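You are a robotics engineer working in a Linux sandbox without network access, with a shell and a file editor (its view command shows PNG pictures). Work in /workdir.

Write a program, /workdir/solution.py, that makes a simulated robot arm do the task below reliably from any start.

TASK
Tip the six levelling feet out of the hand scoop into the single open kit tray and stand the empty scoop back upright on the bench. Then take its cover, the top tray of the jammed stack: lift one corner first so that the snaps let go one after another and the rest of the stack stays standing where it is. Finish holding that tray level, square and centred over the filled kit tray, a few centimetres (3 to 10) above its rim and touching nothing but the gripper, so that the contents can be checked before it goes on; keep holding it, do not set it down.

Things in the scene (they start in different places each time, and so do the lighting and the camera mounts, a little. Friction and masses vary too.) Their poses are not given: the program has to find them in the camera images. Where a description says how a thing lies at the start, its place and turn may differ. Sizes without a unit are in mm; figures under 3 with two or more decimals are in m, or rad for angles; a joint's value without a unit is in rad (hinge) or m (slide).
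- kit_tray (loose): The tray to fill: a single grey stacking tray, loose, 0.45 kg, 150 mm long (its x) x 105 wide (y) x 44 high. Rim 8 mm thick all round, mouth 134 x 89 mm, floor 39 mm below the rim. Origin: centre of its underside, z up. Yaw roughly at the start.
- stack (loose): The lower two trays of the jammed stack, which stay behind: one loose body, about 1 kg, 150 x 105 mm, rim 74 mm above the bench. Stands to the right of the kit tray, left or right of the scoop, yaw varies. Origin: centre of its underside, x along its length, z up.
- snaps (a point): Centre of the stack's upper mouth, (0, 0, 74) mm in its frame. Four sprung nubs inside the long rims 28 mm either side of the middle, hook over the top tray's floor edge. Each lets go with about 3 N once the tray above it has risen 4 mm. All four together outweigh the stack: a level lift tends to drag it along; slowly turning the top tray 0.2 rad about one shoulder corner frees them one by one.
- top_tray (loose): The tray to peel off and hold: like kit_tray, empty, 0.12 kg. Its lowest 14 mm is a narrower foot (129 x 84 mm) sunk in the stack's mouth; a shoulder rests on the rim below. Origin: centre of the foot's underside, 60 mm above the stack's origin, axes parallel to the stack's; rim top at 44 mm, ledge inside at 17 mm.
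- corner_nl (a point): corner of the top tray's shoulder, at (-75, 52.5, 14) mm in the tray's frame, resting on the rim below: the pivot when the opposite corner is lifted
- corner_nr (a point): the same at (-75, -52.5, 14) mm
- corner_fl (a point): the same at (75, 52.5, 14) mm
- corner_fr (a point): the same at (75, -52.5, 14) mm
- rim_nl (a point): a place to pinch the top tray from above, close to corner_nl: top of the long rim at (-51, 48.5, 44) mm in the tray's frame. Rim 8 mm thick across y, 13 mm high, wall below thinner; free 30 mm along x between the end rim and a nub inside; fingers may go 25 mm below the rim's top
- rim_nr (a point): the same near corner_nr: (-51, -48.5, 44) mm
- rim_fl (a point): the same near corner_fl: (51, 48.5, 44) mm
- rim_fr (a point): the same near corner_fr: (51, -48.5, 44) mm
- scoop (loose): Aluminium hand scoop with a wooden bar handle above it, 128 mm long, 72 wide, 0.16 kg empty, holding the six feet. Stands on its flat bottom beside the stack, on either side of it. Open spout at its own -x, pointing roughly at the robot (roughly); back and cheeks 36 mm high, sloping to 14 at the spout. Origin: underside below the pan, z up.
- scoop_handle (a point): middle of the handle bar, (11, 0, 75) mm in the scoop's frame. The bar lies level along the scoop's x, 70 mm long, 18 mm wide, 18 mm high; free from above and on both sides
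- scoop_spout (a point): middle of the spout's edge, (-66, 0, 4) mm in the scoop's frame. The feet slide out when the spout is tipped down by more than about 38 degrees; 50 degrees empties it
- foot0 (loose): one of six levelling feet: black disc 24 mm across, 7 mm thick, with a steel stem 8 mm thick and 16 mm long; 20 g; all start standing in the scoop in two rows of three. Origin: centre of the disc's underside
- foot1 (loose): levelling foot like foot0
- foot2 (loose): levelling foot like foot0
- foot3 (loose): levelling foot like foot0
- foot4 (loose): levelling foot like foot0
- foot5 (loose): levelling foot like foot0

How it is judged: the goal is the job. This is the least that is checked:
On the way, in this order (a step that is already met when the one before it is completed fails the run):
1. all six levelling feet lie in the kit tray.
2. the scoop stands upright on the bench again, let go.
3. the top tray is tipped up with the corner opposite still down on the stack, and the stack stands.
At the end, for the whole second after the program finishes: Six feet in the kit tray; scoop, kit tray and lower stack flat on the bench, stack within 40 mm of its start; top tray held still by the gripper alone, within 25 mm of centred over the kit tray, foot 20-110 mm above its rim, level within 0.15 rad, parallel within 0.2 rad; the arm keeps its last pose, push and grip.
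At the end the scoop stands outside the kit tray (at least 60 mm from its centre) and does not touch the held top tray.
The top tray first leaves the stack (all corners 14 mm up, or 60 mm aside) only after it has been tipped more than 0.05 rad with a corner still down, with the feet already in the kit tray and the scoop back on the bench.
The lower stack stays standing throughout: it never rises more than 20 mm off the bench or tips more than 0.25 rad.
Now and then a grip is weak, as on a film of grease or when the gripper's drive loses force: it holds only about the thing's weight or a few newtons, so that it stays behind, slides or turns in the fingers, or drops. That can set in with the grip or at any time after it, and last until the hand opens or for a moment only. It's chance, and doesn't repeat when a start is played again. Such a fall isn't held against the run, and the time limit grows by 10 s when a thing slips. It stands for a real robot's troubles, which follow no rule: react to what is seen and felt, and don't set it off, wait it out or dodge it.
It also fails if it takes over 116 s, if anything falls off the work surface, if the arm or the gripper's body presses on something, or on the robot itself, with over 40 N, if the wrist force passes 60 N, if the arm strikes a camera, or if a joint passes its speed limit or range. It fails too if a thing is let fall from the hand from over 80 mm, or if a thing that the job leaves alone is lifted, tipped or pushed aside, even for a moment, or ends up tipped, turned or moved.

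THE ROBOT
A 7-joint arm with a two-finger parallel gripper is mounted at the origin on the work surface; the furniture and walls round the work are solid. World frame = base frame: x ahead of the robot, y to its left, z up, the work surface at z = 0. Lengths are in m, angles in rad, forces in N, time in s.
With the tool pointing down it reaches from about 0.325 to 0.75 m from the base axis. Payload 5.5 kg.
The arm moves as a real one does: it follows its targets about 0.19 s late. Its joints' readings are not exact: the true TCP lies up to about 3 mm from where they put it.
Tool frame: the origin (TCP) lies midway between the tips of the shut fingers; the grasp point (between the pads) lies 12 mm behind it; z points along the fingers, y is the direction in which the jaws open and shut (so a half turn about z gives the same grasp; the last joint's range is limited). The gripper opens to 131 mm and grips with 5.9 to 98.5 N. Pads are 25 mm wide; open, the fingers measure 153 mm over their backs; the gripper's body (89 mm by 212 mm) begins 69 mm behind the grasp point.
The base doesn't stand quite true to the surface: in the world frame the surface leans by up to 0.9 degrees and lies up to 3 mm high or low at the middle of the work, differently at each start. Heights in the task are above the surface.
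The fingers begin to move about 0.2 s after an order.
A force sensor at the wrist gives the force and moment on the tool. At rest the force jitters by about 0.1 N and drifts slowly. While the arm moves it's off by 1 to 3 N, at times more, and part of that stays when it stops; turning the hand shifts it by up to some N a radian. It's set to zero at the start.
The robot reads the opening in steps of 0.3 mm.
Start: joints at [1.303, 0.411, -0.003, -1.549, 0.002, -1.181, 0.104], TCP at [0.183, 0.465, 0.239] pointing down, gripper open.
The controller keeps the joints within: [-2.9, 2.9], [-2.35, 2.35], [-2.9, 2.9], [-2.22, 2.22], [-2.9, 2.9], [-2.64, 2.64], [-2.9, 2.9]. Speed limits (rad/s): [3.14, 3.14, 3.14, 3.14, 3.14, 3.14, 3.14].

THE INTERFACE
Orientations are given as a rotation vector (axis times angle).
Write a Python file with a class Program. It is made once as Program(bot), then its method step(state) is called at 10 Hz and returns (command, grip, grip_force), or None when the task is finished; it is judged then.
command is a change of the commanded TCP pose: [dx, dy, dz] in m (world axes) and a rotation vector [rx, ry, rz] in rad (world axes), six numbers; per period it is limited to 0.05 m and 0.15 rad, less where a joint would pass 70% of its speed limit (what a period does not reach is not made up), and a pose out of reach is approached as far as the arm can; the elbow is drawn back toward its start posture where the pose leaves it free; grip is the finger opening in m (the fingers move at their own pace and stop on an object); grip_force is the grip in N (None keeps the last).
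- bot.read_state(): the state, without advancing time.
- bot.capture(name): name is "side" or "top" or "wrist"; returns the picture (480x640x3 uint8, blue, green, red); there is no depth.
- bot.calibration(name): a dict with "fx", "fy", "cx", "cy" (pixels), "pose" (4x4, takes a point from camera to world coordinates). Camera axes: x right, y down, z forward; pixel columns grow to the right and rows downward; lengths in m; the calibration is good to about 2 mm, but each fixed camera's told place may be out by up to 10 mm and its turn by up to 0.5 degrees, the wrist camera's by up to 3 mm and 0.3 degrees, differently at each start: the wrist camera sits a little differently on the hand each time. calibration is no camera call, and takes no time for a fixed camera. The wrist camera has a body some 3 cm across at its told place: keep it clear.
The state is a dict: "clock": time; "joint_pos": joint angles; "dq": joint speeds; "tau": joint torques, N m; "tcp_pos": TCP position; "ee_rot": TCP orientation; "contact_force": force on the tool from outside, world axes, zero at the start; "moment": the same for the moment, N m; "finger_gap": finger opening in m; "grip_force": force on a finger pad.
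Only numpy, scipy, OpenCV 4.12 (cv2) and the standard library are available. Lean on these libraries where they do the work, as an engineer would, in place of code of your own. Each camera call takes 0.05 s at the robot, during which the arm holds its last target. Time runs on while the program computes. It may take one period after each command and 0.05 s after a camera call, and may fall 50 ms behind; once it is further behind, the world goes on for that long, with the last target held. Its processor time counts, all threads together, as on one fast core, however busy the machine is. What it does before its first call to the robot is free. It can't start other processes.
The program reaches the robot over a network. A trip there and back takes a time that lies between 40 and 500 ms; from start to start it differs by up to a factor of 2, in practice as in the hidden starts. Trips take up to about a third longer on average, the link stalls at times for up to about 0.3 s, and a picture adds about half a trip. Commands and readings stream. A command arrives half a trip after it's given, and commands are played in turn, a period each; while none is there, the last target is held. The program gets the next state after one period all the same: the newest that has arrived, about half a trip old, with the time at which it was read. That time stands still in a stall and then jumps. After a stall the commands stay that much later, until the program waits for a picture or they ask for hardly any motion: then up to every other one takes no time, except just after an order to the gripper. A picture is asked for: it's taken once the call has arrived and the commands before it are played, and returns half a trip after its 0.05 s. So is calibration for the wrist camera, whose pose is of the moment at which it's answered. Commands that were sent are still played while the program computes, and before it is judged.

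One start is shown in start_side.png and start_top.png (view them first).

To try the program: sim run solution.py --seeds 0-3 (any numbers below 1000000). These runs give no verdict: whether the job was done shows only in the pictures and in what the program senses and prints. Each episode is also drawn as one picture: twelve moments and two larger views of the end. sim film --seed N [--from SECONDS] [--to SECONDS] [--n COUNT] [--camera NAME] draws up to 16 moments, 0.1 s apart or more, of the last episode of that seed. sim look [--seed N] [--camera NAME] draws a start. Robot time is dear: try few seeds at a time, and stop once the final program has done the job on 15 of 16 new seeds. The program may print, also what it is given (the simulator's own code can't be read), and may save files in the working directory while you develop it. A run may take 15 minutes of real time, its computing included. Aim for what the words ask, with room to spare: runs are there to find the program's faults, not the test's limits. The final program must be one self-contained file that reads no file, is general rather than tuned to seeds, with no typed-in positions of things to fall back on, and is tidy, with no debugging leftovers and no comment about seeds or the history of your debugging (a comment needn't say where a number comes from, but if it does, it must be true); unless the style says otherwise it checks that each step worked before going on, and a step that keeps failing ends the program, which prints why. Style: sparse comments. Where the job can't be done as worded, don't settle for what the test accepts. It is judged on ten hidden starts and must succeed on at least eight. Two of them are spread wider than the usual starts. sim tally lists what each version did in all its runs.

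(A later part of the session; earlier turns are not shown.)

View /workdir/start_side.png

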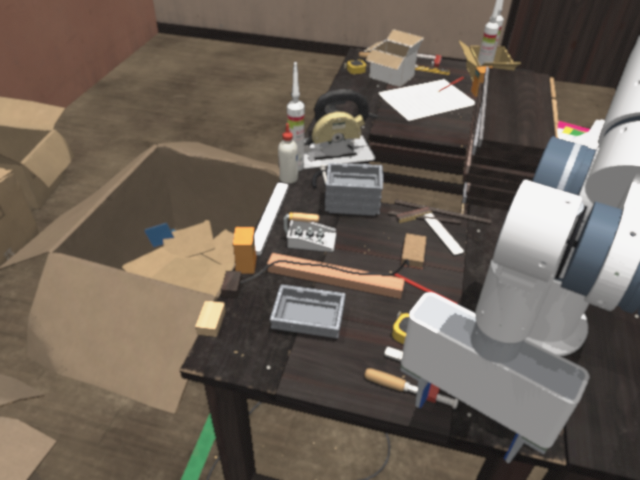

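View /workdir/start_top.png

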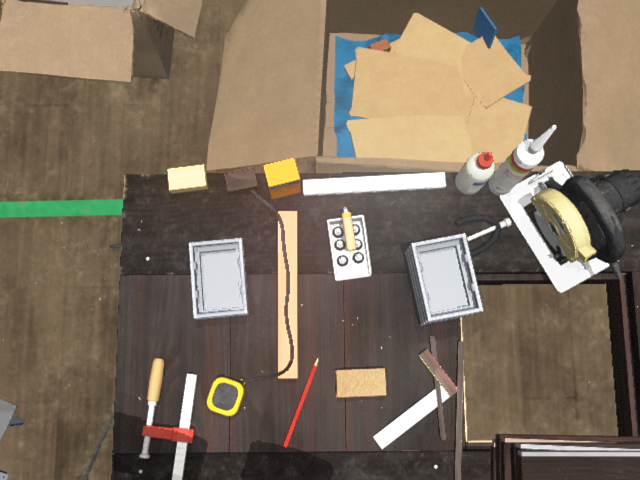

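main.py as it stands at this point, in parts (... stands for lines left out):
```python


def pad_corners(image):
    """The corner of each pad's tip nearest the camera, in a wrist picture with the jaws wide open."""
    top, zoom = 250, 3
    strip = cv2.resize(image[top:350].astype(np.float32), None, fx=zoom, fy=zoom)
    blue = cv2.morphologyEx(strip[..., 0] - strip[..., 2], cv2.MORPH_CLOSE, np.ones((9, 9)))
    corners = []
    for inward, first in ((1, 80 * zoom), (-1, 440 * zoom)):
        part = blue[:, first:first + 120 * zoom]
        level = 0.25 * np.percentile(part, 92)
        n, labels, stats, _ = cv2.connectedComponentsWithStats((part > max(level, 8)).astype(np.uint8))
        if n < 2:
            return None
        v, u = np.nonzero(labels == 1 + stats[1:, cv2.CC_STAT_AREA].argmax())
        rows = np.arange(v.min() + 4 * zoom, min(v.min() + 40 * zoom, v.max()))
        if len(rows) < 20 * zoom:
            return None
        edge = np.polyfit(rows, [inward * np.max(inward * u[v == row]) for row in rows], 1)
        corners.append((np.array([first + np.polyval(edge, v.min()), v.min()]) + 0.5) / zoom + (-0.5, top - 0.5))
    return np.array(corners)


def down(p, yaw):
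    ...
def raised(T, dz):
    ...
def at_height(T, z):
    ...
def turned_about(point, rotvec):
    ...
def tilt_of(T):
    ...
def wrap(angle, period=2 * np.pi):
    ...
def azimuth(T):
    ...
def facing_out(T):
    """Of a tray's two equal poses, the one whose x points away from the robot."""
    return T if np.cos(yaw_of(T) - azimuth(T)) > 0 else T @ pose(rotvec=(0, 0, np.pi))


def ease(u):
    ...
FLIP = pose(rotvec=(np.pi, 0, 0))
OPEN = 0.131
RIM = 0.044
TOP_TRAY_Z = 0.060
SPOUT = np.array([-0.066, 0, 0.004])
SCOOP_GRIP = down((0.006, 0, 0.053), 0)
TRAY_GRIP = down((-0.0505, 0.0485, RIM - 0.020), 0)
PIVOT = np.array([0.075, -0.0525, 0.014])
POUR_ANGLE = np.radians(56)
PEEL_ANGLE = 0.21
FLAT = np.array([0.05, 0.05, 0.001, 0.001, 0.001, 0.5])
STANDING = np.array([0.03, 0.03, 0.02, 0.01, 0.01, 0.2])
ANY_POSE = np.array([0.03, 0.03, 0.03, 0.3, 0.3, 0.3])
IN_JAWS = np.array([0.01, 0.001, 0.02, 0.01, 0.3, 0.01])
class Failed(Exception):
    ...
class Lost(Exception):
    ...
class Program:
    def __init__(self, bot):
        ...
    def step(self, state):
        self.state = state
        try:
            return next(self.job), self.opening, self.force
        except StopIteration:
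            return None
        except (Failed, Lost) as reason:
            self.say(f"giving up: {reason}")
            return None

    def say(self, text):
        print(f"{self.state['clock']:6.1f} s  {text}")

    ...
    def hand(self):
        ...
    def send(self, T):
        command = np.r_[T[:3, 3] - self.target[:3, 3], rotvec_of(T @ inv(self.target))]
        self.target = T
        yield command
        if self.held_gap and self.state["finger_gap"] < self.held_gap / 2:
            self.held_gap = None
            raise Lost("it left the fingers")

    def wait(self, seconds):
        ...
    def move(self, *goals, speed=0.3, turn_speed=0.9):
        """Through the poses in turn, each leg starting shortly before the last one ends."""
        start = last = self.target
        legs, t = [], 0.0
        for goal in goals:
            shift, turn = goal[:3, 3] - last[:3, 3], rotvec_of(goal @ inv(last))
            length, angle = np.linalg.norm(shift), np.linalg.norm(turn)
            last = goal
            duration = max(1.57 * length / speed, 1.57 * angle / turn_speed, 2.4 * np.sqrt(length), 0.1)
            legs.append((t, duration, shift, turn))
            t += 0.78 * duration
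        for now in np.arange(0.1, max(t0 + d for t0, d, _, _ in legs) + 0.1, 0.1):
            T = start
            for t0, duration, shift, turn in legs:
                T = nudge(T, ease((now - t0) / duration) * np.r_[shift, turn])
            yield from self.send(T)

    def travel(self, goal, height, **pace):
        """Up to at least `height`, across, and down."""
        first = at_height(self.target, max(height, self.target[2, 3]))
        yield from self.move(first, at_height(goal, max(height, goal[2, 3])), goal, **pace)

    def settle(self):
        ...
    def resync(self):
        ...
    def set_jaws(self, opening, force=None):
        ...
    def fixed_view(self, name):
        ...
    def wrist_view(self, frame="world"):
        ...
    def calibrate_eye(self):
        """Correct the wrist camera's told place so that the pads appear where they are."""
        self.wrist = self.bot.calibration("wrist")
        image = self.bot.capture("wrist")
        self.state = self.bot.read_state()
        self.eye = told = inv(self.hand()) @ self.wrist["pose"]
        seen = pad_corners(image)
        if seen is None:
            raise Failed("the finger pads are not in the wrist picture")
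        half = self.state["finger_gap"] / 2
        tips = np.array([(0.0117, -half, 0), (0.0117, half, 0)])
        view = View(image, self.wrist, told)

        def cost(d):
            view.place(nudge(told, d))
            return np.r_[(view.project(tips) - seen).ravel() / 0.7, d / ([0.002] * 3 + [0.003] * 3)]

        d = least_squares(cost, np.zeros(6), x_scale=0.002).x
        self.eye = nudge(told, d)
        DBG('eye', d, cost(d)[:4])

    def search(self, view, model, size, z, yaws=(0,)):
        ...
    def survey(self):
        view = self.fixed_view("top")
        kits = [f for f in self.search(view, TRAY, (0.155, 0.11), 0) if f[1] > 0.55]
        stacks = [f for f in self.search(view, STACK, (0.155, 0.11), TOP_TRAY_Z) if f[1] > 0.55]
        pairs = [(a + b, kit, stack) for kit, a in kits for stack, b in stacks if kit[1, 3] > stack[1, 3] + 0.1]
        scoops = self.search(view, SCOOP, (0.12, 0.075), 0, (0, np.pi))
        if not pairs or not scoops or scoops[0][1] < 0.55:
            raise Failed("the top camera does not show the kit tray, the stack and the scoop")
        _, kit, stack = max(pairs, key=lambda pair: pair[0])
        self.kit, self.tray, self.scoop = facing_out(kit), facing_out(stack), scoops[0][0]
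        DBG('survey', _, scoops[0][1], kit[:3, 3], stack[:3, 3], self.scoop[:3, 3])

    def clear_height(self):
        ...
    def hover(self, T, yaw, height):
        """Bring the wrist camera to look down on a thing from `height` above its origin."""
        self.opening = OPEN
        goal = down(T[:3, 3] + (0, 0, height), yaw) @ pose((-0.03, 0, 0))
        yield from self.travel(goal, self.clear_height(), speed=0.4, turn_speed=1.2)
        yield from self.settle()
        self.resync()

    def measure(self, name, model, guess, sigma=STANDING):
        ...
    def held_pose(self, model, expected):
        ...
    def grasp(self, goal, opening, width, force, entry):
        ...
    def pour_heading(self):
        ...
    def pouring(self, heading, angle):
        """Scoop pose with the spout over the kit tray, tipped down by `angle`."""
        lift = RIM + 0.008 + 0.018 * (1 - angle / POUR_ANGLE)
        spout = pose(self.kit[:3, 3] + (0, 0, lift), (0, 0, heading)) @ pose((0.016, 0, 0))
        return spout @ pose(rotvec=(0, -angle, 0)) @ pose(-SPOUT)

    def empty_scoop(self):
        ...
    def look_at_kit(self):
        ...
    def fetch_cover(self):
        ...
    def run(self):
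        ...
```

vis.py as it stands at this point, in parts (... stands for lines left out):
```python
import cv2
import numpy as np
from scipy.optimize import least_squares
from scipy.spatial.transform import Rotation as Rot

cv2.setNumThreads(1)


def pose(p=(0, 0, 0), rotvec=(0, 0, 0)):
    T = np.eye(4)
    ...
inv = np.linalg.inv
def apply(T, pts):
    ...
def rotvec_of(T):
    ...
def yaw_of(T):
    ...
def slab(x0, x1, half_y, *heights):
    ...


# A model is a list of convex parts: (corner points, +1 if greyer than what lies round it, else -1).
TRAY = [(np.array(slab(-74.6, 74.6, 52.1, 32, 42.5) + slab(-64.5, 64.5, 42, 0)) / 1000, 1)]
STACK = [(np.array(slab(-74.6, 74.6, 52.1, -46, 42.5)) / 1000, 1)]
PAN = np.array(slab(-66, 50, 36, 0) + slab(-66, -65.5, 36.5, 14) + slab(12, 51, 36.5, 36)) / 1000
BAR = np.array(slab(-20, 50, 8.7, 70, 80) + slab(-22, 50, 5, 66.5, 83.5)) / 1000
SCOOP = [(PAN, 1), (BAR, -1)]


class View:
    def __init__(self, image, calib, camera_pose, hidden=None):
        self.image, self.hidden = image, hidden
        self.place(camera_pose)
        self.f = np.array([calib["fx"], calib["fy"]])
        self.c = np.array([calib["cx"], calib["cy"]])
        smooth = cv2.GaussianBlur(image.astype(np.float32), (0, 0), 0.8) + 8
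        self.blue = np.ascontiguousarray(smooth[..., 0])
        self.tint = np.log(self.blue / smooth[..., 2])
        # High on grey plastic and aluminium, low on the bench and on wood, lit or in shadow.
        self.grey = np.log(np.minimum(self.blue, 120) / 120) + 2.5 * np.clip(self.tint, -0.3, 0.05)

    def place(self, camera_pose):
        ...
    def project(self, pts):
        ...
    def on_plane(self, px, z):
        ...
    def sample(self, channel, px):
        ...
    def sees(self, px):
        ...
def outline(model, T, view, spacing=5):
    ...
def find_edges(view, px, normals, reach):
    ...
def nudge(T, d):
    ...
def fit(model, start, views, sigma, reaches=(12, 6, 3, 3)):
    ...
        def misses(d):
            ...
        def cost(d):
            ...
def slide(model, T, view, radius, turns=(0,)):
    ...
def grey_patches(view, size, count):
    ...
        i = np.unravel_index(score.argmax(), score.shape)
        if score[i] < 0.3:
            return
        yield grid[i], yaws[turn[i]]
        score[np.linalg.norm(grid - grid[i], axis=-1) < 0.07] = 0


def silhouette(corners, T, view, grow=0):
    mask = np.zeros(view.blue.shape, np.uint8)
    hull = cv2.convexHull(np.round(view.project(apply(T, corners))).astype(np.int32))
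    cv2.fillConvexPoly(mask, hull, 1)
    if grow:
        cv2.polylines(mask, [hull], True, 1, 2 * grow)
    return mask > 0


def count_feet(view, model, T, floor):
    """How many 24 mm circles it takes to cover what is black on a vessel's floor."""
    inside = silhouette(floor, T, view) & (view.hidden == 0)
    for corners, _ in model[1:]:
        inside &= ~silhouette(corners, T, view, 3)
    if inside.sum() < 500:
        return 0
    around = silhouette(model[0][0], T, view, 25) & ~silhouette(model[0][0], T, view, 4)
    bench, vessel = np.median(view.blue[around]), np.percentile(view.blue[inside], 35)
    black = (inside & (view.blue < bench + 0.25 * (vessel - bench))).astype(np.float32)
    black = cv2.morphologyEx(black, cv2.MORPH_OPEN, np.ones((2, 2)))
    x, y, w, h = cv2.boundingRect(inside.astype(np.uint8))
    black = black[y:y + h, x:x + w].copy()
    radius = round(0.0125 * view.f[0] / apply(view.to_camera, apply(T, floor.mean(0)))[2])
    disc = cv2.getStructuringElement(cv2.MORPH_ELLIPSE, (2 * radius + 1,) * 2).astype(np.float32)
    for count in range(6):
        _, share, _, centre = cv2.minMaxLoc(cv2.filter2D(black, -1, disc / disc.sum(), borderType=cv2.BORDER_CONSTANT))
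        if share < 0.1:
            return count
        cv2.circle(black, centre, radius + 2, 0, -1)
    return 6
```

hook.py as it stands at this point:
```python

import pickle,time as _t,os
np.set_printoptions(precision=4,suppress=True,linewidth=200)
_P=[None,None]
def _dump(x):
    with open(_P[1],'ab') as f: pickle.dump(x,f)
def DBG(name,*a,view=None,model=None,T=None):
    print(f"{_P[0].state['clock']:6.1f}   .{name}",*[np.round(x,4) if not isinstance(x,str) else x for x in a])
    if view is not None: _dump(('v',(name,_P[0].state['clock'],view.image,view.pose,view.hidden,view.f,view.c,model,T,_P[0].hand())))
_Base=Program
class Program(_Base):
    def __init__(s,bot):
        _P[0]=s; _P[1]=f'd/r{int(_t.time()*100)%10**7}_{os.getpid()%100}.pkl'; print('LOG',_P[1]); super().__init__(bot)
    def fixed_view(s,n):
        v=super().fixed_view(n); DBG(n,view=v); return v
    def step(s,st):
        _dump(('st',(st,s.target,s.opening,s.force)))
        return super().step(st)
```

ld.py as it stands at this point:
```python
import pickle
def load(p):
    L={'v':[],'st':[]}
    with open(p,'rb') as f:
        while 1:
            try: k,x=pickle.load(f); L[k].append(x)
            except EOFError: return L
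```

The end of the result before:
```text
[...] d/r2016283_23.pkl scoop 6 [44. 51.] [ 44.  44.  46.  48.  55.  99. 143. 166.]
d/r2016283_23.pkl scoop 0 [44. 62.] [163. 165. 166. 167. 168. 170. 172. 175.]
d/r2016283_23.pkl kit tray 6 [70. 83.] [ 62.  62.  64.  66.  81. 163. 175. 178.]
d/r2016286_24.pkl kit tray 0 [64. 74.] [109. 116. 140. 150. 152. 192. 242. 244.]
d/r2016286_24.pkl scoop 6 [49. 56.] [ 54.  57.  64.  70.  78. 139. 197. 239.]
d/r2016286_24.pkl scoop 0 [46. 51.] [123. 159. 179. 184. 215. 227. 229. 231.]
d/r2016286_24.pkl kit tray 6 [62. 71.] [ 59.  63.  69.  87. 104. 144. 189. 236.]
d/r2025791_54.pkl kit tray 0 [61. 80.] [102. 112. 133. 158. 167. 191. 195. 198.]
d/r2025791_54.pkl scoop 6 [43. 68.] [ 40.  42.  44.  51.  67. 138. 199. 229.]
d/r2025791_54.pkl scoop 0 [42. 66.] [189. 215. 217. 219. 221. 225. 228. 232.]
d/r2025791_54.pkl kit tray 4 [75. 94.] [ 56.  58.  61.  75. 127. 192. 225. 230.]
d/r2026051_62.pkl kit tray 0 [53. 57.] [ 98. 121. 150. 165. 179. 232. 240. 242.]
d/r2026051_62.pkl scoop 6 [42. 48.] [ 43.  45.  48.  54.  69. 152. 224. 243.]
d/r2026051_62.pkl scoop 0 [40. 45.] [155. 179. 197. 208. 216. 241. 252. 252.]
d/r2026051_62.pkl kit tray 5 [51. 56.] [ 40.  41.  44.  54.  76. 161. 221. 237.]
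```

```bash
cd /workdir; python3 - <<'E'
s=open('main.py').read()
pc=s[s.index('def pad_corners'):s.index('def down(')]
v=open('vis.py').read()
v=v.replace("view.blue < bench + 0.25 * (vessel - bench))","view.blue < min(bench + 0.25 * (vessel - bench), 1.3 * bench + 5))")
v=v.replace("from scipy.optimize import least_squares","from scipy.optimize import differential_evolution, least_squares")
v+='\n\n'+pc+'''def rectangle(x0, x1, half_y, z, n=6):
    """Points round a level rectangle."""
    xs, ys = np.linspace(x0, x1, n + 2), np.linspace(-half_y, half_y, n)[1:-1]
    return [(x, y, z) for x in xs for y in (-half_y, half_y)] + [(x, y, z) for x in (x0, x1) for y in ys]


def cheeks(grow):
    return [(x, y, np.interp(x, (-66, 12), (14, 36))) for x, y, _ in rectangle(-66 - grow, 51 + grow, 36 + grow, 0)]


# Points that look grey from above, and points that do not.
TRAY_PROBES = [np.array(rectangle(-71, 71, 48, 42) + rectangle(-40, 40, 25, 5, 3)) / 1000,
               np.array(rectangle(-82, 82, 59, 36)) / 1000]
SCOOP_PROBES = [np.array(cheeks(-4)) / 1000,
                np.array(cheeks(7) + [(x, 0, 78) for x in range(-16, 50, 5)]) / 1000]


def search_any_pose(model, probes, views, place, known):
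    """Pose of a thing lying anywhere near `place`, at any slant, and the share of its outline confirmed."""
    maps = []
    for view in views:
        grey = np.clip((view.grey + 0.7) / 0.4, 0, 1)
        for other, T in known:
            grey[silhouette(other[0][0], T, view, 2) & (grey > 0.5)] = 0.6
        grey[view.hidden > 0] = 0.5
        grey[[0, -1]] = grey[:, [0, -1]] = 0.5
        maps.append(cv2.GaussianBlur(grey, (0, 0), 2.5))

    def poses(x):
        return x[:3].T, Rot.from_euler("xyz", x[3:].T)

    def cost(x):
        p, R = poses(x)
        grey, other = [p[:, None] + pts @ R.as_matrix().transpose(0, 2, 1) for pts in probes]
        return sum(v.sample(m, v.project(other)).mean(1) - v.sample(m, v.project(grey)).mean(1)
                   for v, m in zip(views, maps))

    found = []
    for turn in np.arange(6) * np.pi / 3:
        bounds = [(place[0] - 0.13, place[0] + 0.13), (place[1] - 0.16, place[1] + 0.16), (-0.01, 0.11),
                  (-0.8, 0.8), (-0.8, 0.8), (turn - 0.6, turn + 0.6)]
        x = differential_evolution(cost, bounds, popsize=25, maxiter=70, recombination=0.9, polish=False,
                                   vectorized=True, updating="deferred", seed=0).x
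        p, R = poses(x)
        T, support = fit(model, pose(p, R.as_rotvec()), views, ANY_POSE, (10, 6, 4, 3, 3))
        merit = support - cost(np.r_[T[:3, 3], Rot.from_matrix(T[:3, :3]).as_euler("xyz")][:, None])[0] / len(views)
        found.append((merit, T, support))
    return max(found, key=lambda f: f[0])[1:]


def stray_feet(view, before, bench, known):
    """Foot-sized spots of steel on the bench that the picture `before` does not show."""
    steel = (view.grey > -0.42) & (view.hidden == 0)
    for model, T in known:
        for corners, _ in model:
            steel &= ~silhouette(corners, T, view, 4)
    steel = cv2.morphologyEx(steel.astype(np.uint8), cv2.MORPH_OPEN, np.ones((3, 3)))
    scale = view.f[0] / (view.pose[2, 3] - bench)
    _, labels, stats, centres = cv2.connectedComponentsWithStats(steel)
    patch = np.stack(np.meshgrid(*[np.arange(-0.016, 0.017, 0.002)] * 2, [0]), -1).reshape(-1, 3)
    spots = []
    for (x, y, w, h, area), centre in zip(stats[1:], centres[1:]):
        if not (70e-6 < area / scale ** 2 < 700e-6 and 0.01 < max(w, h) / scale < 0.034):
            continue
        p = view.on_plane(centre, bench + 0.01)
        if view.sees(view.project(p + patch)).all() and 0.33 < np.hypot(*p[:2]) < 0.72:
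            if (before.sample(before.grey, before.project(p + patch)) > -0.55).sum() < 3:
                spots.append(p)
    return spots
'''
v=v.replace('''SCOOP = [(PAN, 1), (BAR, -1)]
''','''SCOOP = [(PAN, 1), (BAR, -1)]
TRAY_FLOOR = np.array(slab(-64, 64, 42, 17)) / 1000
SCOOP_FLOOR = np.array(slab(-61, 46, 31, 8)) / 1000

# How far a fit may stray from its first guess: three shifts and three turns.
FLAT = np.array([0.05, 0.05, 0.001, 0.001, 0.001, 0.5])
STANDING = np.array([0.03, 0.03, 0.02, 0.01, 0.01, 0.2])
ANY_POSE = np.array([0.03, 0.03, 0.03, 0.3, 0.3, 0.3])
IN_JAWS = np.array([0.006, 0.001, 0.02, 0.01, 0.3, 0.01])
''')
open('vis.py','w').write(v)
E
cat > main.py <<'E'


def down(p, yaw):
    return pose(p, (0, 0, yaw)) @ pose(rotvec=(np.pi, 0, 0))


def raised(T, dz):
    return pose((0, 0, dz)) @ T


def at_height(T, z):
    return raised(T, z - T[2, 3])


def levelled(T):
    return pose(T[:3, 3], (0, 0, yaw_of(T)))


def turned_about(point, rotvec):
    return pose(point, rotvec) @ pose(-np.asarray(point))


def tilt_of(T):
    return np.arccos(np.clip(T[2, 2], -1, 1))


def apart(A, B):
    return np.hypot(*(A[:2, 3] - B[:2, 3]))


def wrap(angle, period=2 * np.pi):
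    return (angle + period / 2) % period - period / 2


def azimuth(T):
    return np.arctan2(T[1, 3], T[0, 3])


def facing_out(T):
    """Of a tray's two equal poses, the one whose x points away from the robot."""
    return T if np.cos(yaw_of(T) - azimuth(T)) > 0 else T @ pose(rotvec=(0, 0, np.pi))


def ease(u):
    return 0.5 - 0.5 * np.cos(np.pi * np.clip(u, 0, 1))


def ramp(seconds):
    n = round(seconds * 10)
    return ease(np.arange(1, n + 1) / n)


OPEN = 0.131
LIGHT, MEDIUM, FIRM = 6.0, 30.0, 60.0
WEAK = 20.0
RIM = 0.044
TOP_TRAY_Z = 0.060
SPOUT = np.array([-0.066, 0, 0.004])
POUR_ANGLE = np.radians(56)
PEEL_ANGLE = 0.21
ATTEMPTS = 5


class Grip:
    """Where a thing is pinched (in its own frame), and how far the fingertips reach past that point."""

    def __init__(self, model, pinch, reach, width, opening, flip=False):
        self.model, self.pinch, self.width, self.opening = model, np.array(pinch), width, opening
        self.hand = down(self.pinch - (0, 0, reach), np.pi * flip)
        self.held = inv(self.hand)

    def shifted(self, turn, slide):
        """The thing's pose in the tool frame after turning and sliding between the pads."""
        return pose((0, 0, slide)) @ turned_about(apply(self.held, self.pinch), (0, turn, 0)) @ self.held

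    def slip(self, held):
        """Turn about the jaws' axis and slide at the pinch, for a measured pose in the tool frame."""
        return rotvec_of(held @ self.hand)[1], np.linalg.norm(apply(held, self.pinch) - apply(self.held, self.pinch))


class Failed(Exception):
    """The job cannot go on."""


class Slipped(Exception):
    """The thing is still between the fingers, but not firmly held."""


class Dropped(Exception):
    """The thing has left the fingers."""


class Program:
    def __init__(self, bot):
        self.bot = bot
        self.state = bot.read_state()
        self.target = self.hand()
        self.opening, self.force = OPEN, MEDIUM
        self.grip = None
        self.trust_grip = False
        self.job = self.run()

    def step(self, state):
        self.state = state
        try:
            return next(self.job), self.opening, self.force
        except StopIteration:
            return None
        except Failed as reason:
            self.say(f"giving up: {reason}")
            return None

    def say(self, text):
        print(f"{self.state['clock']:6.1f} s  {text}")

    # Motion

    def hand(self):
        return pose(self.state["tcp_pos"], self.state["ee_rot"])

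    def send(self, T):
        command = np.r_[T[:3, 3] - self.target[:3, 3], rotvec_of(T @ inv(self.target))]
        self.target = T
        yield command
        self.feel_grip()

    def feel_grip(self):
        if self.grip and self.state["finger_gap"] < self.grip.width / 2:
            self.grip = None
            raise Dropped("it left the fingers")
        if self.grip and self.trust_grip and self.state["grip_force"] < WEAK:
            self.trust_grip = False
            raise Slipped(f"the grip fell to {self.state['grip_force']:.0f} N")

    def wait(self, seconds):
        for _ in range(round(seconds * 10)):
            yield from self.send(self.target)

    def move(self, *goals, speed=0.3, turn_speed=0.9):
        """Through the poses in turn, each leg starting shortly before the last one ends."""
        start = last = self.target
        legs, t = [], 0.0
        for goal in goals:
            shift, turn = goal[:3, 3] - last[:3, 3], rotvec_of(goal @ inv(last))
            length, angle = np.linalg.norm(shift), np.linalg.norm(turn)
            last = goal
            duration = max(1.57 * length / speed, 1.57 * angle / turn_speed, 2.4 * np.sqrt(length), 0.1)
            legs.append((t, duration, shift, turn))
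            t += duration - min(0.22 * duration, 0.3)
        for now in np.arange(0.1, max(t0 + d for t0, d, _, _ in legs) + 0.1, 0.1):
            T = start
            for t0, duration, shift, turn in legs:
                u = ease((now - t0) / duration)
                # Long carries bow toward the robot, away from the tall things behind the work.
                bow = -0.5 * u * (1 - u) * np.hypot(*shift[:2]) if self.grip and abs(shift[1]) > 0.15 else 0
                T = nudge(T, np.r_[u * shift + (bow, 0, 0), u * turn])
            yield from self.send(T)

    def travel(self, goal, height, **pace):
        """Up to at least `height`, across, and down."""
        first = at_height(self.target, max(height, self.target[2, 3]))
        yield from self.move(first, at_height(goal, max(height, goal[2, 3])), goal, **pace)

    def settle(self):
        yield from self.wait(0.3)
        # This call is answered only once every command sent has been played.
        self.bot.calibration("wrist")
        self.state = self.bot.read_state()
        for _ in range(15):
            if np.abs(self.state["dq"]).max() < 0.025:
                break
            yield from self.wait(0.1)

    def set_jaws(self, opening):
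        self.grip, self.opening = None, opening
        yield from self.settle()
        gaps = []
        while len(gaps) < 3 or (np.ptp(gaps[-3:]) > 0.0005 and len(gaps) < 25):
            clock = self.state["clock"]
            yield from self.wait(0.1)
            if self.state["clock"] > clock:
                gaps.append(self.state["finger_gap"])

    def hover(self, T, yaw, height):
        """Bring the wrist camera to look down on a thing from `height` above its origin."""
        goal = down(T[:3, 3] + (0, 0, height), yaw) @ pose((-0.03, 0, 0))
        yield from self.move(at_height(self.target, max(self.target[2, 3], self.stack[2, 3] + RIM + 0.05)))
        self.opening, self.force = OPEN, MEDIUM
        yield from self.travel(goal, 0, speed=0.4, turn_speed=1.2)
        yield from self.settle()
        # At rest in free air, any gap between hand and target is drift in the target's bookkeeping.
        self.target = self.hand()

    # Seeing

    def wrist_view(self, frame="world"):
        image = self.bot.capture("wrist")
        self.state = self.bot.read_state()
        view = View(image, self.wrist, self.eye, np.zeros(image.shape[:2], np.uint8))
        half = self.state["finger_gap"] / 2
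        view.hidden[int(view.project(np.array([-0.011, 0, 0]))[1]):] = 1
        for side in (-1, 1):
            finger = [(x, side * (half + y), z) for x in (-0.014, 0.014)
                      for y, z in ((-0.001, 0.001), (0.010, 0.001), (-0.001, -0.07), (0.018, -0.07))]
            view.hidden[silhouette(np.array(finger), np.eye(4), view)] = 1
        if frame == "world":
            view.place(self.hand() @ self.eye)
        return view

    def calibrate_eye(self):
        """Correct the wrist camera's told place so that the pads appear where they are."""
        self.wrist = self.bot.calibration("wrist")
        self.state = self.bot.read_state()
        self.eye = told = inv(self.hand()) @ self.wrist["pose"]
        view = self.wrist_view("tool")
        seen = pad_corners(view.image)
        half = self.state["finger_gap"] / 2
        tips = np.array([(0.0117, -half, 0), (0.0117, half, 0)])

        def cost(d):
            view.place(nudge(told, d))
            return np.r_[(view.project(tips) - seen).ravel() / 0.7, d / ([0.002] * 3 + [0.003] * 3)]

        d = None if seen is None else least_squares(cost, np.zeros(6), x_scale=0.002).x
        if d is not None and np.linalg.norm(d[:3]) < 0.006:
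            self.eye = nudge(told, d)
        else:
            self.say("the pads are not where expected: keeping the wrist camera's told place")
        view.place(self.hand() @ self.eye)
        return view

    def survey(self):
        calib = self.bot.calibration("top")
        self.top = view = View(self.bot.capture("top"), calib, calib["pose"])
        kits = search_standing(TRAY, view, (0.155, 0.11), 0)
        stacks = search_standing(STACK, view, (0.155, 0.11), TOP_TRAY_Z)
        scoops = search_standing(SCOOP, view, (0.12, 0.075), 0, (0, np.pi))
        pairs = [(a + b, kit, stack) for kit, a in kits for stack, b in stacks if kit[1, 3] > stack[1, 3] + 0.1]
        if not pairs or not scoops:
            raise Failed("the top camera does not show the kit tray, the stack and the scoop")
        _, kit, stack = max(pairs, key=lambda pair: pair[0])
        self.kit, self.stack = facing_out(kit), facing_out(stack)
        self.scoop = max(scoops, key=lambda found: found[1])[0]

    def measure(self, model, guess, view):
        """Pose of a thing expected to stand level near `guess`, or None if it does not."""
        T, support = fit(model, slide(model, guess, view, 0.035, (-0.08, 0, 0.08)), [view], STANDING)
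        free, _ = fit(model, T, [view], ANY_POSE, (4, 3))
        if support > 0.6 and tilt_of(free) < 0.12 and abs(T[2, 3] - guess[2, 3]) < 0.015:
            return levelled(T)
        return None

    def look_at_kit(self, view):
        kit = self.measure(TRAY, self.kit, view)
        if kit is None:
            raise Failed("the wrist camera does not find the kit tray standing level")
        self.kit = facing_out(kit)

    def find_fallen(self, name, model, probes, place, known):
        """Look for a thing from two sides; also returns the two pictures."""
        views = []
        for side in (-0.05, 0.05):
            yield from self.hover(pose((place[0], place[1] + side, 0)), 0, 0.26)
            views.append(self.wrist_view())
        T, support = search_any_pose(model, probes, views, place, known)
        if support < 0.45 or T[2, 3] < self.kit[2, 3] - 0.015 or tilt_of(T) > 0.85:
            raise Failed(f"the {name} is not to be seen lying so that it can be picked up")
        self.say(f"found the {name} at {np.round(T[:3, 3], 3)}, slanting by {tilt_of(T):.2f} rad")
        return T, views

    def held_pose(self):
        """The thing's pose in the tool frame, where it can only slide or turn between the pads."""
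        grip, view = self.grip, self.wrist_view("tool")
        self.feel_grip()
        fits = [fit(grip.model, grip.held, [view], IN_JAWS, (8, 4, 3))]
        if fits[0][1] < 0.55 or abs(grip.slip(fits[0][0])[0]) > 0.08:
            fits += [fit(grip.model, grip.shifted(turn, slide), [view], IN_JAWS, (12, 6, 3))
                     for turn in np.arange(-1.4, 1.1, 0.2) for slide in (0.002, 0.014)]
        return max(fits, key=lambda f: f[1] - 0.05 * abs(grip.slip(f[0])[0]))[0]

    def check_held(self, max_turn, max_slide):
        yield from self.settle()
        held = self.held_pose()
        turn, slide = self.grip.slip(held)
        if abs(turn) > max_turn or slide > max_slide:
            self.trust_grip = False
            raise Slipped(f"it turned {turn:.2f} rad and slid {slide * 1000:.0f} mm in the fingers")
        return held

    # Handling

    def grasp(self, T, grip, force):
        goal = T @ grip.hand
        self.opening, self.force = grip.opening, force
        above = goal @ pose((0, 0, -0.05))
        yield from self.move(at_height(above, max(above[2, 3], self.target[2, 3] - 0.02)), above, speed=0.2)
        yield from self.wait(0.3)
        yield from self.move(goal, speed=0.07)
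        yield from self.wait(0.2)
        yield from self.set_jaws(0)
        if abs(self.state["finger_gap"] - grip.width) > 0.0045:
            raise Dropped(f"the fingers closed to {self.state['finger_gap'] * 1000:.0f} mm")
        self.grip, self.trust_grip = grip, True
        self.feel_grip()

    def let_go(self, opening):
        yield from self.set_jaws(opening)
        yield from self.move(self.target @ pose((0, 0, -0.045)))

    def lay_down(self, place, held):
        """Lower the held thing onto `place`; if it hangs askew, its low edge lands first and levels it."""
        grip, self.trust_grip = self.grip, False
        body, turn = grip.model[0][0], grip.slip(held)[0]
        upright = down((0, 0, 0), yaw_of(place @ grip.hand))
        edge = body[np.argmin(apply(upright @ grip.shifted(turn, 0), body)[:, 2])]

        def hand_for(u):
            T = upright @ turned_about(apply(held, grip.pinch), (0, -turn * u, 0)) @ held
            shift = apply(place, edge) - apply(T, edge)
            shift[2] = place[2, 3] + 0.002 - apply(T, body)[:, 2].min()
            return pose(shift) @ upright

        yield from self.move(raised(hand_for(0), 0.006), speed=0.08)
        self.force = LIGHT
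        yield from self.move(hand_for(0), speed=0.02)
        if abs(turn) > 0.1:
            for u in ramp(0.5 + 1.5 * abs(turn)):
                yield from self.send(hand_for(u))
        yield from self.wait(0.2)
        yield from self.let_go(grip.opening)

    # The feet

    def pouring(self, angle):
        """Scoop pose with the spout over the kit tray, tipped down by `angle`."""
        # Across the arm, where the elbow leaves room to tilt, and as near the tray's length as that allows.
        headings = azimuth(self.kit) + np.radians(np.r_[-90:-64:5, 65:91:5])
        skews = abs(wrap(headings - yaw_of(self.kit), np.pi))
        heading, skew = headings[skews.argmin()], skews.min()
        back = min(0.032, min(0.038 - 0.034 * np.cos(skew), 0.022) / max(np.sin(skew), 0.01))
        lift = RIM + 0.008 + 0.018 * (1 - angle / POUR_ANGLE)
        spout = pose(self.kit[:3, 3] + (0, 0, lift), (0, 0, heading)) @ pose((back, 0, 0))
        return spout @ pose(rotvec=(0, -angle, 0)) @ pose(-SPOUT)

    def carry_scoop(self, goal, margin=0.0):
        ends = sorted((goal[1, 3], self.target[1, 3]))
        over_stack = ends[0] - 0.06 < self.stack[1, 3] < ends[1] + 0.06
        underside = self.stack[2, 3] + RIM + 0.025 if over_stack else self.kit[2, 3] + 0.075
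        yield from self.travel(goal, underside + self.grip.hand[2, 3] + margin)

    def pour(self, held):
        yield from self.carry_scoop(self.pouring(0) @ inv(held))
        held = yield from self.check_held(0.1, 0.008)
        for angle in np.r_[0.45 * ramp(1.2), 0.45 + (POUR_ANGLE - 0.45) * ramp(3.2)]:
            yield from self.send(self.pouring(angle) @ inv(held))
        yield from self.wait(0.5)
        yield from self.check_held(0.1, 0.008)
        for u in ramp(1.7):
            yield from self.send(self.pouring(POUR_ANGLE * (1 - u)) @ inv(held))

    def use_scoop(self, home, loaded):
        """Pick the scoop up, tip it out if it is loaded, and stand it at `home`."""
        flip = np.cos(yaw_of(self.scoop) - azimuth(self.scoop)) < -0.3
        grip = Grip(SCOOP, (0.006, 0, 0.075), 0.022, 0.018, 0.045, flip)
        home = home @ pose(rotvec=(0, 0, np.pi * flip))
        margin = 0.0
        try:
            yield from self.grasp(self.scoop, grip, MEDIUM)
            yield from self.move(raised(self.target, 0.004))
            self.force = FIRM
            yield from self.move(raised(self.target, 0.016 + 0.07 * np.sin(tilt_of(self.scoop))))
            held = yield from self.check_held(0.1, 0.008)
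            if tilt_of(self.scoop) > 0.1:
                yield from self.move(down(self.target[:3, 3], yaw_of(self.target)))
            if loaded and not flip:
                yield from self.pour(held)
        except Slipped as reason:
            self.say(f"scoop: {reason}; standing it down to take it again")
            margin = 0.025
        self.trust_grip = False
        if apart(self.target, home) > 0.03:
            if tilt_of(self.target @ grip.held) > 0.1:
                yield from self.move(down(self.target[:3, 3] + (0, 0, 0.03), yaw_of(self.target)))
            yield from self.carry_scoop(raised(home, 0.03 + margin) @ grip.hand, margin)
        yield from self.settle()
        yield from self.lay_down(home, self.held_pose())
        return home

    def fill_kit(self):
        guess, home, place, views = self.scoop, None, None, []
        for _ in range(ATTEMPTS + 1):
            standing = False
            if place is None:
                yield from self.hover(guess, wrap(yaw_of(guess), np.pi), 0.17)
                view = self.wrist_view()
                self.scoop = self.measure(SCOOP, guess, view)
                standing, place = self.scoop is not None, guess[:3, 3]
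            if not standing:
                known = [(TRAY, self.kit), (STACK, self.stack)]
                self.scoop, seen = yield from self.find_fallen("scoop", SCOOP, SCOOP_PROBES, place, known)
                views += seen
                view = seen[-1]
            home = levelled(self.scoop) if home is None else home
            loaded = count_feet(view, SCOOP, self.scoop, SCOOP_FLOOR) > 0
            if standing and not loaded:
                yield from self.hover(self.kit, azimuth(self.kit), RIM + 0.15)
                view = self.wrist_view()
                self.look_at_kit(view)
                count = count_feet(view, TRAY, self.kit, TRAY_FLOOR)
                known = [(TRAY, self.kit), (STACK, self.stack), (SCOOP, self.scoop)]
                strays = stray_feet(view, self.top, self.kit[2, 3], known)
                self.say(f"scoop empty and upright, {count} feet told apart in the kit tray, {len(strays)} beside it")
                return
            try:
                guess = yield from self.use_scoop(home, loaded)
                place = None
            except Dropped as reason:
                self.say(f"scoop: {reason}")
                place = self.hand()[:3, 3]
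                yield from self.let_go(0.045)
        raise Failed("the scoop could not be emptied and stood back")

    # The cover

    def peel(self, tray, grip):
        """Turn the tray about the shoulder corner opposite the grip, then lift it clear of the stack."""
        start, unloaded = self.target, self.unloaded
        side = np.sign(grip.pinch[1])
        pivot = apply(tray, (0.075, -0.0525 * side, 0.014))
        axis = tray[:3, :3] @ np.array([side, 1, 0]) / np.sqrt(2)
        for u in ramp(3.8):
            yield from self.send(turned_about(pivot, axis * PEEL_ANGLE * u) @ start)
        yield from self.check_held(0.06, 0.004)
        pull = unloaded - self.state["contact_force"][2]
        if pull > 5.5:
            raise Slipped(f"the snaps still pull with {pull:.0f} N")
        yield from self.move(raised(self.target, 0.028), raised(start, 0.048), speed=0.06)

    def hold_over_kit(self, held):
        goal = raised(self.kit, RIM + 0.06)
        for _ in range(ATTEMPTS):
            yield from self.travel(goal @ inv(held), self.target[2, 3])
            held = yield from self.check_held(0.3, 0.012)
            tray = self.hand() @ held
            if apart(tray, goal) < 0.008 and abs(tray[2, 3] - goal[2, 3]) < 0.008 and tilt_of(tray) < 0.05:
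                self.say(f"holding the cover {(tray[2, 3] - self.kit[2, 3] - RIM) * 1000:.0f} mm over the kit tray, "
                         f"{apart(tray, goal) * 1000:.0f} mm off centre, {tilt_of(tray):.2f} rad off level")
                return
        raise Slipped("it keeps moving in the fingers")

    def use_tray(self, tray):
        on_stack = apart(tray, self.stack) < 0.04
        side = -1 if tray[2, 1] < -0.1 else 1
        grip = Grip(TRAY, (-0.0505, 0.0485 * side, RIM - 0.0065), 0.0135, 0.008, 0.032)
        self.unloaded = self.state["contact_force"][2]
        try:
            yield from self.grasp(tray, grip, FIRM)
            if on_stack:
                yield from self.peel(tray, grip)
            else:
                clear = at_height(levelled(tray), max(tray[2, 3] + 0.05, self.stack[2, 3] + 0.048))
                yield from self.move(raised(self.target, 0.04), clear @ grip.hand, speed=0.12)
        except Slipped as reason:
            raise Dropped(reason)
        try:
            held = yield from self.check_held(0.3, 0.012)
            yield from self.hold_over_kit(held)
            return True
        except Slipped as reason:
            self.say(f"cover: {reason}; laying it on the stack to take it again")
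        rest = raised(self.stack, 0.014)
        yield from self.settle()
        held = self.held_pose()
        hang = -apply(down((0, 0, 0), 0) @ held, grip.model[0][0])[:, 2].min()
        height = rest[2, 3] + hang + 0.03
        yield from self.travel(at_height(rest @ grip.hand, height), height)
        yield from self.settle()
        yield from self.lay_down(rest, self.held_pose())
        return False

    def fetch_cover(self):
        place = self.stack[:3, 3]
        for attempt in range(ATTEMPTS):
            tray = None
            if np.hypot(*(place - self.stack[:3, 3])[:2]) < 0.1:
                yield from self.hover(self.stack, yaw_of(self.stack), RIM + 0.12)
                tray = self.measure(TRAY, self.stack, self.wrist_view())
            if attempt == 0:
                if tray is None:
                    raise Failed("the wrist camera does not find the stack")
                self.stack = tray
            elif tray is None or abs(tray[2, 3] - self.stack[2, 3]) > 0.003:
                known = [(TRAY, self.kit), (STACK, raised(self.stack, -0.03)), (SCOOP, self.scoop)]
                tray, _ = yield from self.find_fallen("cover", TRAY, TRAY_PROBES, place, known)
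            try:
                if (yield from self.use_tray(facing_out(tray))):
                    return
                place = self.stack[:3, 3]
            except Dropped as reason:
                self.say(f"cover: {reason}")
                place = (self.hand() @ pose((0.05, 0.048, 0)))[:3, 3]
                yield from self.let_go(0.032)
        raise Failed("the cover could not be taken and held")

    def run(self):
        self.survey()
        yield from self.hover(self.kit, azimuth(self.kit), RIM + 0.15)
        rough = self.kit
        self.look_at_kit(self.calibrate_eye())
        self.top.place(pose(self.kit[:3, 3] - rough[:3, 3]) @ self.top.pose)
        yield from self.fill_kit()
        yield from self.fetch_cover()
E
python3 - <<'E'
v=open('/workdir/vis.py').read()
v=v.replace('''def silhouette(''','''def search_standing(model, view, size, z, turns=(0,)):
    """Likely poses, each with its support, of a model standing at height z in the top camera's picture."""
    found = []
    for p, yaw in grey_patches(view, size, 5):
        for turn in turns:
            T = slide(model, pose((p[0], p[1], z), (0, 0, yaw + turn)), view, 0.03, (-0.1, 0, 0.1))
            found.append(fit(model, T, [view], FLAT, (4, 2)))
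    return [(T, support) for T, support in found if support > 0.55]


def silhouette(''',1)
open('/workdir/vis.py','w').write(v)
E
cat > hook.py <<'E'

import pickle,time as _t,os
np.set_printoptions(precision=4,suppress=True,linewidth=200)
_P=[None,None]
def _dump(x):
    with open(_P[1],'ab') as f: pickle.dump(x,f)
def DBG(name,*a,view=None,model=None,T=None,quiet=False):
    if not quiet: print(f"{_P[0].state['clock']:6.1f}     .{name}",*[np.round(x,4) if not isinstance(x,str) else x for x in a])
    if view is not None: _dump(('v',(name,_P[0].state['clock'],view.image,view.pose,view.hidden,view.f,view.c,model,T,_P[0].hand())))
_sap=search_any_pose
def search_any_pose(model,probes,views,place,known):
    T,s=_sap(model,probes,views,place,known)
    _dump(('k',(_P[0].state['clock'],place,known)))
    for i,v in enumerate(views): DBG('any',T[:3,3],rotvec_of(T),s,view=v,model=model,T=T,quiet=i)
    return T,s
_Base=Program
class Program(_Base):
    def __init__(s,bot):
        _P[0]=s; _P[1]=f'd/r{int(_t.time()*100)%10**7}_{os.getpid()%100}.pkl'; print('LOG',_P[1]); s.inj=None; super().__init__(bot)
        s.key=int(abs(bot.calibration('top')['pose'][0,3])*1e7)
    def survey(s):
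        super().survey(); DBG('top',view=s.top,quiet=True)
    def wrist_view(s,*a):
        s.lv=super().wrist_view(*a); return s.lv
    def calibrate_eye(s):
        v=super().calibrate_eye(); DBG('eye',(s.eye-inv(s.hand())@s.wrist['pose'])[:3,3],quiet=QUIET); return v
    def measure(s,model,guess,view):
        T=super().measure(model,guess,view); n='scoop' if model is SCOOP else 'kit tray' if guess[2,3]<.03 else 'top tray'
        if T is None: DBG(n,'NONE',view=view,model=model,T=guess)
        else: DBG(n,T[:3,3],yaw_of(T),view=view,model=model,T=T,quiet=QUIET)
        return T
    def held_pose(s):
        T=super().held_pose(); sl=s.grip.slip(T); sup=fit(s.grip.model,T,[s.lv],IN_JAWS,(3,))[1]
        DBG('held',sl,sup,s.state['contact_force'][2],view=s.lv,model=s.grip.model,T=T,quiet=QUIET and abs(sl[0])<.05 and sl[1]<.003 and sup>.55); return T
    def step(s,st):
        _dump(('st',(st,s.target,s.opening,s.force)))
        r=super().step(st)
        return inject(s,r) if r else r
def inject(s,r): return r
QUIET=False
E
sed -i "s/L={'v':\[\],'st':\[\]}/L={'v':[],'st':[],'k':[]}/" ld.py
cat > inj.py <<'E'
# own-fault injection for testing the recoveries: briefly open or loosen the fingers mid-carry
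def inject(s,r):
    c,o,f=r
    if not hasattr(s,'mode'): s.mode=MODES[s.key%len(MODES)]; s.n=0; print('INJECT',s.mode)
    what,kind,frac=s.mode
    g=s.grip
    if s.inj is None and g and (g.model is SCOOP)==(what!='tray'):
        y0=(s.stack if what=='tray' else s.scoop)[1,3]; y=(s.target@g.held)[1,3]
        hit = tilt_of(s.target@g.held)>frac if what=='pour' else (y-y0)/(s.kit[1,3]-y0)>frac
        if hit: s.inj=g; print('INJECTING',s.state['clock'])
    if s.inj is not None and s.inj is not False:
        s.n+=1
        if kind=='drop':
            if s.n>5: s.inj=False
            return c,g.width+0.001 if s.n<=5 and g else o,f
        if kind=='blip':
            if s.n>1: s.inj=False; return r
            return c,g.width+0.0004,f
        if s.opening>0: s.inj=False
        else: return c,o,5.9
    return r
E
echo "MODES=[('scoop','drop',.3),('scoop','drop',.7),('pour','drop',.5),('pour','drop',.85),('tray','drop',.3),('tray','drop',.6),('tray','drop',.95),('tray','weak',.5),('pour','weak',.3)]" > modes.py
python3 - <<'E'
s=open('/workdir/inj.py').read()
s=s.replace("s.mode=MODES[s.key%len(MODES)]; s.n=0","s.mode=MODES[s.key%len(MODES)]; s.n=0")
open('/workdir/inj.py','w').write(s)
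E
cat > mk.sh <<'E'
cat vis.py main.py hook.py > dev.py
cat dev.py inj.py > devi.py; echo "MODES=[$1]" >> devi.py
E
sh mk.sh "('scoop','drop',.45)"; cp devi.py a.py; sh mk.sh "('tray','drop',.5)"; cp devi.py b.py; sh mk.sh "('pour','drop',.7)"; cp devi.py c.py;  sh mk.sh "('tray','weak',.4)"; cp devi.py e.py
sim run a.py --seeds 7; sim run b.py --seeds 8; sim run c.py --seeds 9; sim run e.py --seeds 10
```

```text
seed 7: ran (69.38 s, 1.05 s of it while the program computed)
  peaks (forces smoothed over 0.04 s; joint_speed as a share of its limit): {'wrist_N': 14.0, 'joint_speed': 0.42}
  printed:
    LOG d/r2067590_23.pkl
    INJECT ('scoop', 'drop', 0.45)
       3.7     .eye [-0.0004  0.0013  0.0021]
       3.7     .kit tray [0.4948 0.1481 0.0031] -1.0748
       6.3     .scoop [ 0.5556 -0.1239  0.0033] -0.1254
      11.2     .held [0.0153 0.0009] 0.7479 -2.3195
    INJECTING 12.6083
      13.2 s  scoop: the grip fell to 4 N; standing it down to take it again
      13.8 s  scoop: it left the fingers
      20.3     .any [ 0.5324 -0.0639  0.0184] [ 0.231   0.2161 -1.5345] 0.8578
      20.3 s  found the scoop at [ 0.532 -0.064  0.018], slanting by 0.29 rad
      28.5     .held [0.0012 0.0013] 0.7273 -2.8287
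      31.2     .held [-0.007   0.0015] 0.6198 -2.4038
      37.1     .held [-0.0377  0.0028] 0.7951 -0.9194
      42.0     .held [-0.0232  0.0018] 0.843 -1.5695
      46.9     .scoop [ 0.5555 -0.1244  0.0024] -0.1375
      49.5     .kit tray [0.4949 0.1484 0.003 ] -1.0734
      49.5 s  scoop empty and upright, 6 feet told apart in the kit tray, 0 beside it
      52.5     .top tray [ 0.5651 -0.2922  0.058 ] 0.1338
      61.0     .held [0.03   0.0026] 0.9897 -1.0758
      63.0     .held [0.0053 0.001 ] 0.9062 -0.4921
      68.0     .held [0.0006 0.0008] 1.0 -1.3051
      68.0 s  holding the cover 61 mm over the kit tray, 1 mm off centre, 0.00 rad off level
seed 7 drawn, picture: /workdir/pics/film_11_7.png
1 run
seed 8: ran (71.29 s, 0.91 s of it while the program computed)
  peaks (forces smoothed over 0.04 s; joint_speed as a share of its limit): {'wrist_N': 13.21, 'joint_speed': 0.39}
  printed:
    LOG d/r2083101_42.pkl
    INJECT ('tray', 'drop', 0.5)
       3.9     .eye [0.001  0.0015 0.0018]
       3.9     .kit tray [ 0.5109  0.2052 -0.0001] -0.1008
       7.3     .scoop [ 0.5256 -0.299   0.0005] 0.1306
      12.4     .held [0.0126 0.0022] 0.75 -2.663
      16.8     .held [0.0108 0.0022] 0.7 -2.6347
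      22.9     .held [-0.0004  0.0018] 0.8403 -5.2911
      29.0     .held [-0.0008  0.0021] 0.8033 -1.5066
      33.9     .scoop [ 0.5246 -0.2992  0.0018] 0.1338
      37.3     .kit tray [ 0.5106  0.2052 -0.    ] -0.1004
      37.3 s  scoop empty and upright, 6 feet told apart in the kit tray, 0 beside it
      41.5     .top tray [ 0.4824 -0.1214  0.06  ] -1.6293
      50.0     .held [-0.      0.0017] 1.0 -0.8089
      52.1     .held [0.001  0.0016] 0.9783 -0.9552
    INJECTING 53.5667
      54.1 s  cover: the grip fell to 0 N; laying it on the stack to take it again
      54.7 s  cover: it left the fingers
      60.6     .any [0.4604 0.0648 0.0194] [-0.2706 -0.0752 -0.4901] 0.9352
      60.6 s  found the cover at [0.46  0.065 0.019], slanting by 0.28 rad
      67.9     .held [-0.0088  0.0007] 0.5614 -1.2647
      69.9     .held [-0.0033  0.0003] 1.0 -1.4439
      69.9 s  holding the cover 60 mm over the kit tray, 1 mm off centre, 0.01 rad off level
seed 8 drawn, picture: /workdir/pics/film_12_8.png
1 run
seed 9: ran (30.95 s, 1.12 s of it while the program computed)
  peaks (forces smoothed over 0.04 s; joint_speed as a share of its limit): {'wrist_N': 12.7, 'joint_speed': 0.57}
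  printed:
    LOG d/r2097843_61.pkl
    INJECT ('pour', 'drop', 0.7)
       3.7     .eye [-0.0008 -0.0003  0.0015]
       3.7     .kit tray [ 0.5046  0.2277 -0.0013] 0.5508
       7.1     .scoop [ 0.4916 -0.2925  0.0033] -0.255
      12.1     .held [0.0147 0.0006] 0.7094 -3.2674
      17.6     .held [0.0061 0.0002] 0.7203 -2.697
    INJECTING 20.3
      20.9 s  scoop: the grip fell to 0 N; standing it down to take it again
      21.4 s  scoop: it left the fingers
      28.8     .any [0.5108 0.2623 0.029 ] [-0.6234  0.9436  0.1918] 0.25
      28.8 s  giving up: the scoop is not to be seen lying so that it can be picked up
seed 9 drawn, picture: /workdir/pics/film_13_9.png
1 run
seed 10: ran (83.87 s, 2.11 s of it while the program computed)
  peaks (forces smoothed over 0.04 s; joint_speed as a share of its limit): {'wrist_N': 10.59, 'joint_speed': 0.4}
  printed:
    LOG d/r2105160_83.pkl
    INJECT ('tray', 'weak', 0.4)
       3.5     .eye [ 0.0011  0.0026 -0.0007]
       3.5     .kit tray [0.4826 0.2486 0.0065] -0.8864
       6.5     .scoop NONE
      10.4     .any [ 0.5033 -0.1138  0.0032] [ 0.0054  0.0083 -0.4389] 0.867
      10.4 s  found the scoop at [ 0.503 -0.114  0.003], slanting by 0.01 rad
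      16.8     .held [0.0206 0.0013] 0.7391 -2.8011
      19.9     .held [0.0194 0.0012] 0.6522 -2.4641
      25.6     .held [-0.0012  0.0006] 0.8462 -1.3602
      30.5     .held [0.0043 0.0011] 0.8174 -1.7092
      35.3     .scoop [ 0.5029 -0.1125  0.0051] -0.4361
      37.9     .kit tray [0.4824 0.2488 0.0061] -0.887
      37.9 s  scoop empty and upright, 5 feet told apart in the kit tray, 0 beside it
      41.2     .top tray [ 0.5452 -0.2644  0.061 ] 0.1854
      49.5     .held [-0.0023  0.0005] 0.9727 -0.4604
      51.8     .held [-0.008   0.0006] 0.9818 -0.8923
    INJECTING 53.0833
      53.4 s  cover: the grip fell to 6 N; laying it on the stack to take it again
      54.5     .held [-0.1779  0.0099] 0.8235 -0.8615
      57.7     .held [-0.1787  0.0053] 0.9831 -0.9706
      63.4     .top tray [ 0.5433 -0.262   0.0658] 0.1936
      66.9     .any [ 0.5439 -0.2659  0.0678] [ 0.0077 -0.2008 -2.9414] 0.8576
      66.9 s  found the cover at [ 0.544 -0.266  0.068], slanting by 0.14 rad
      76.2     .held [0.0069 0.0005] 1.0 -0.9367
      78.2     .held [0.0032 0.0003] 0.8435 -1.2002
      82.5     .held [0.0016 0.0001] 0.9478 -0.7439
      82.5 s  holding the cover 59 mm over the kit tray, 2 mm off centre, 0.00 rad off level
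seed 10 drawn, picture: /workdir/pics/film_14_10.png
1 run
```

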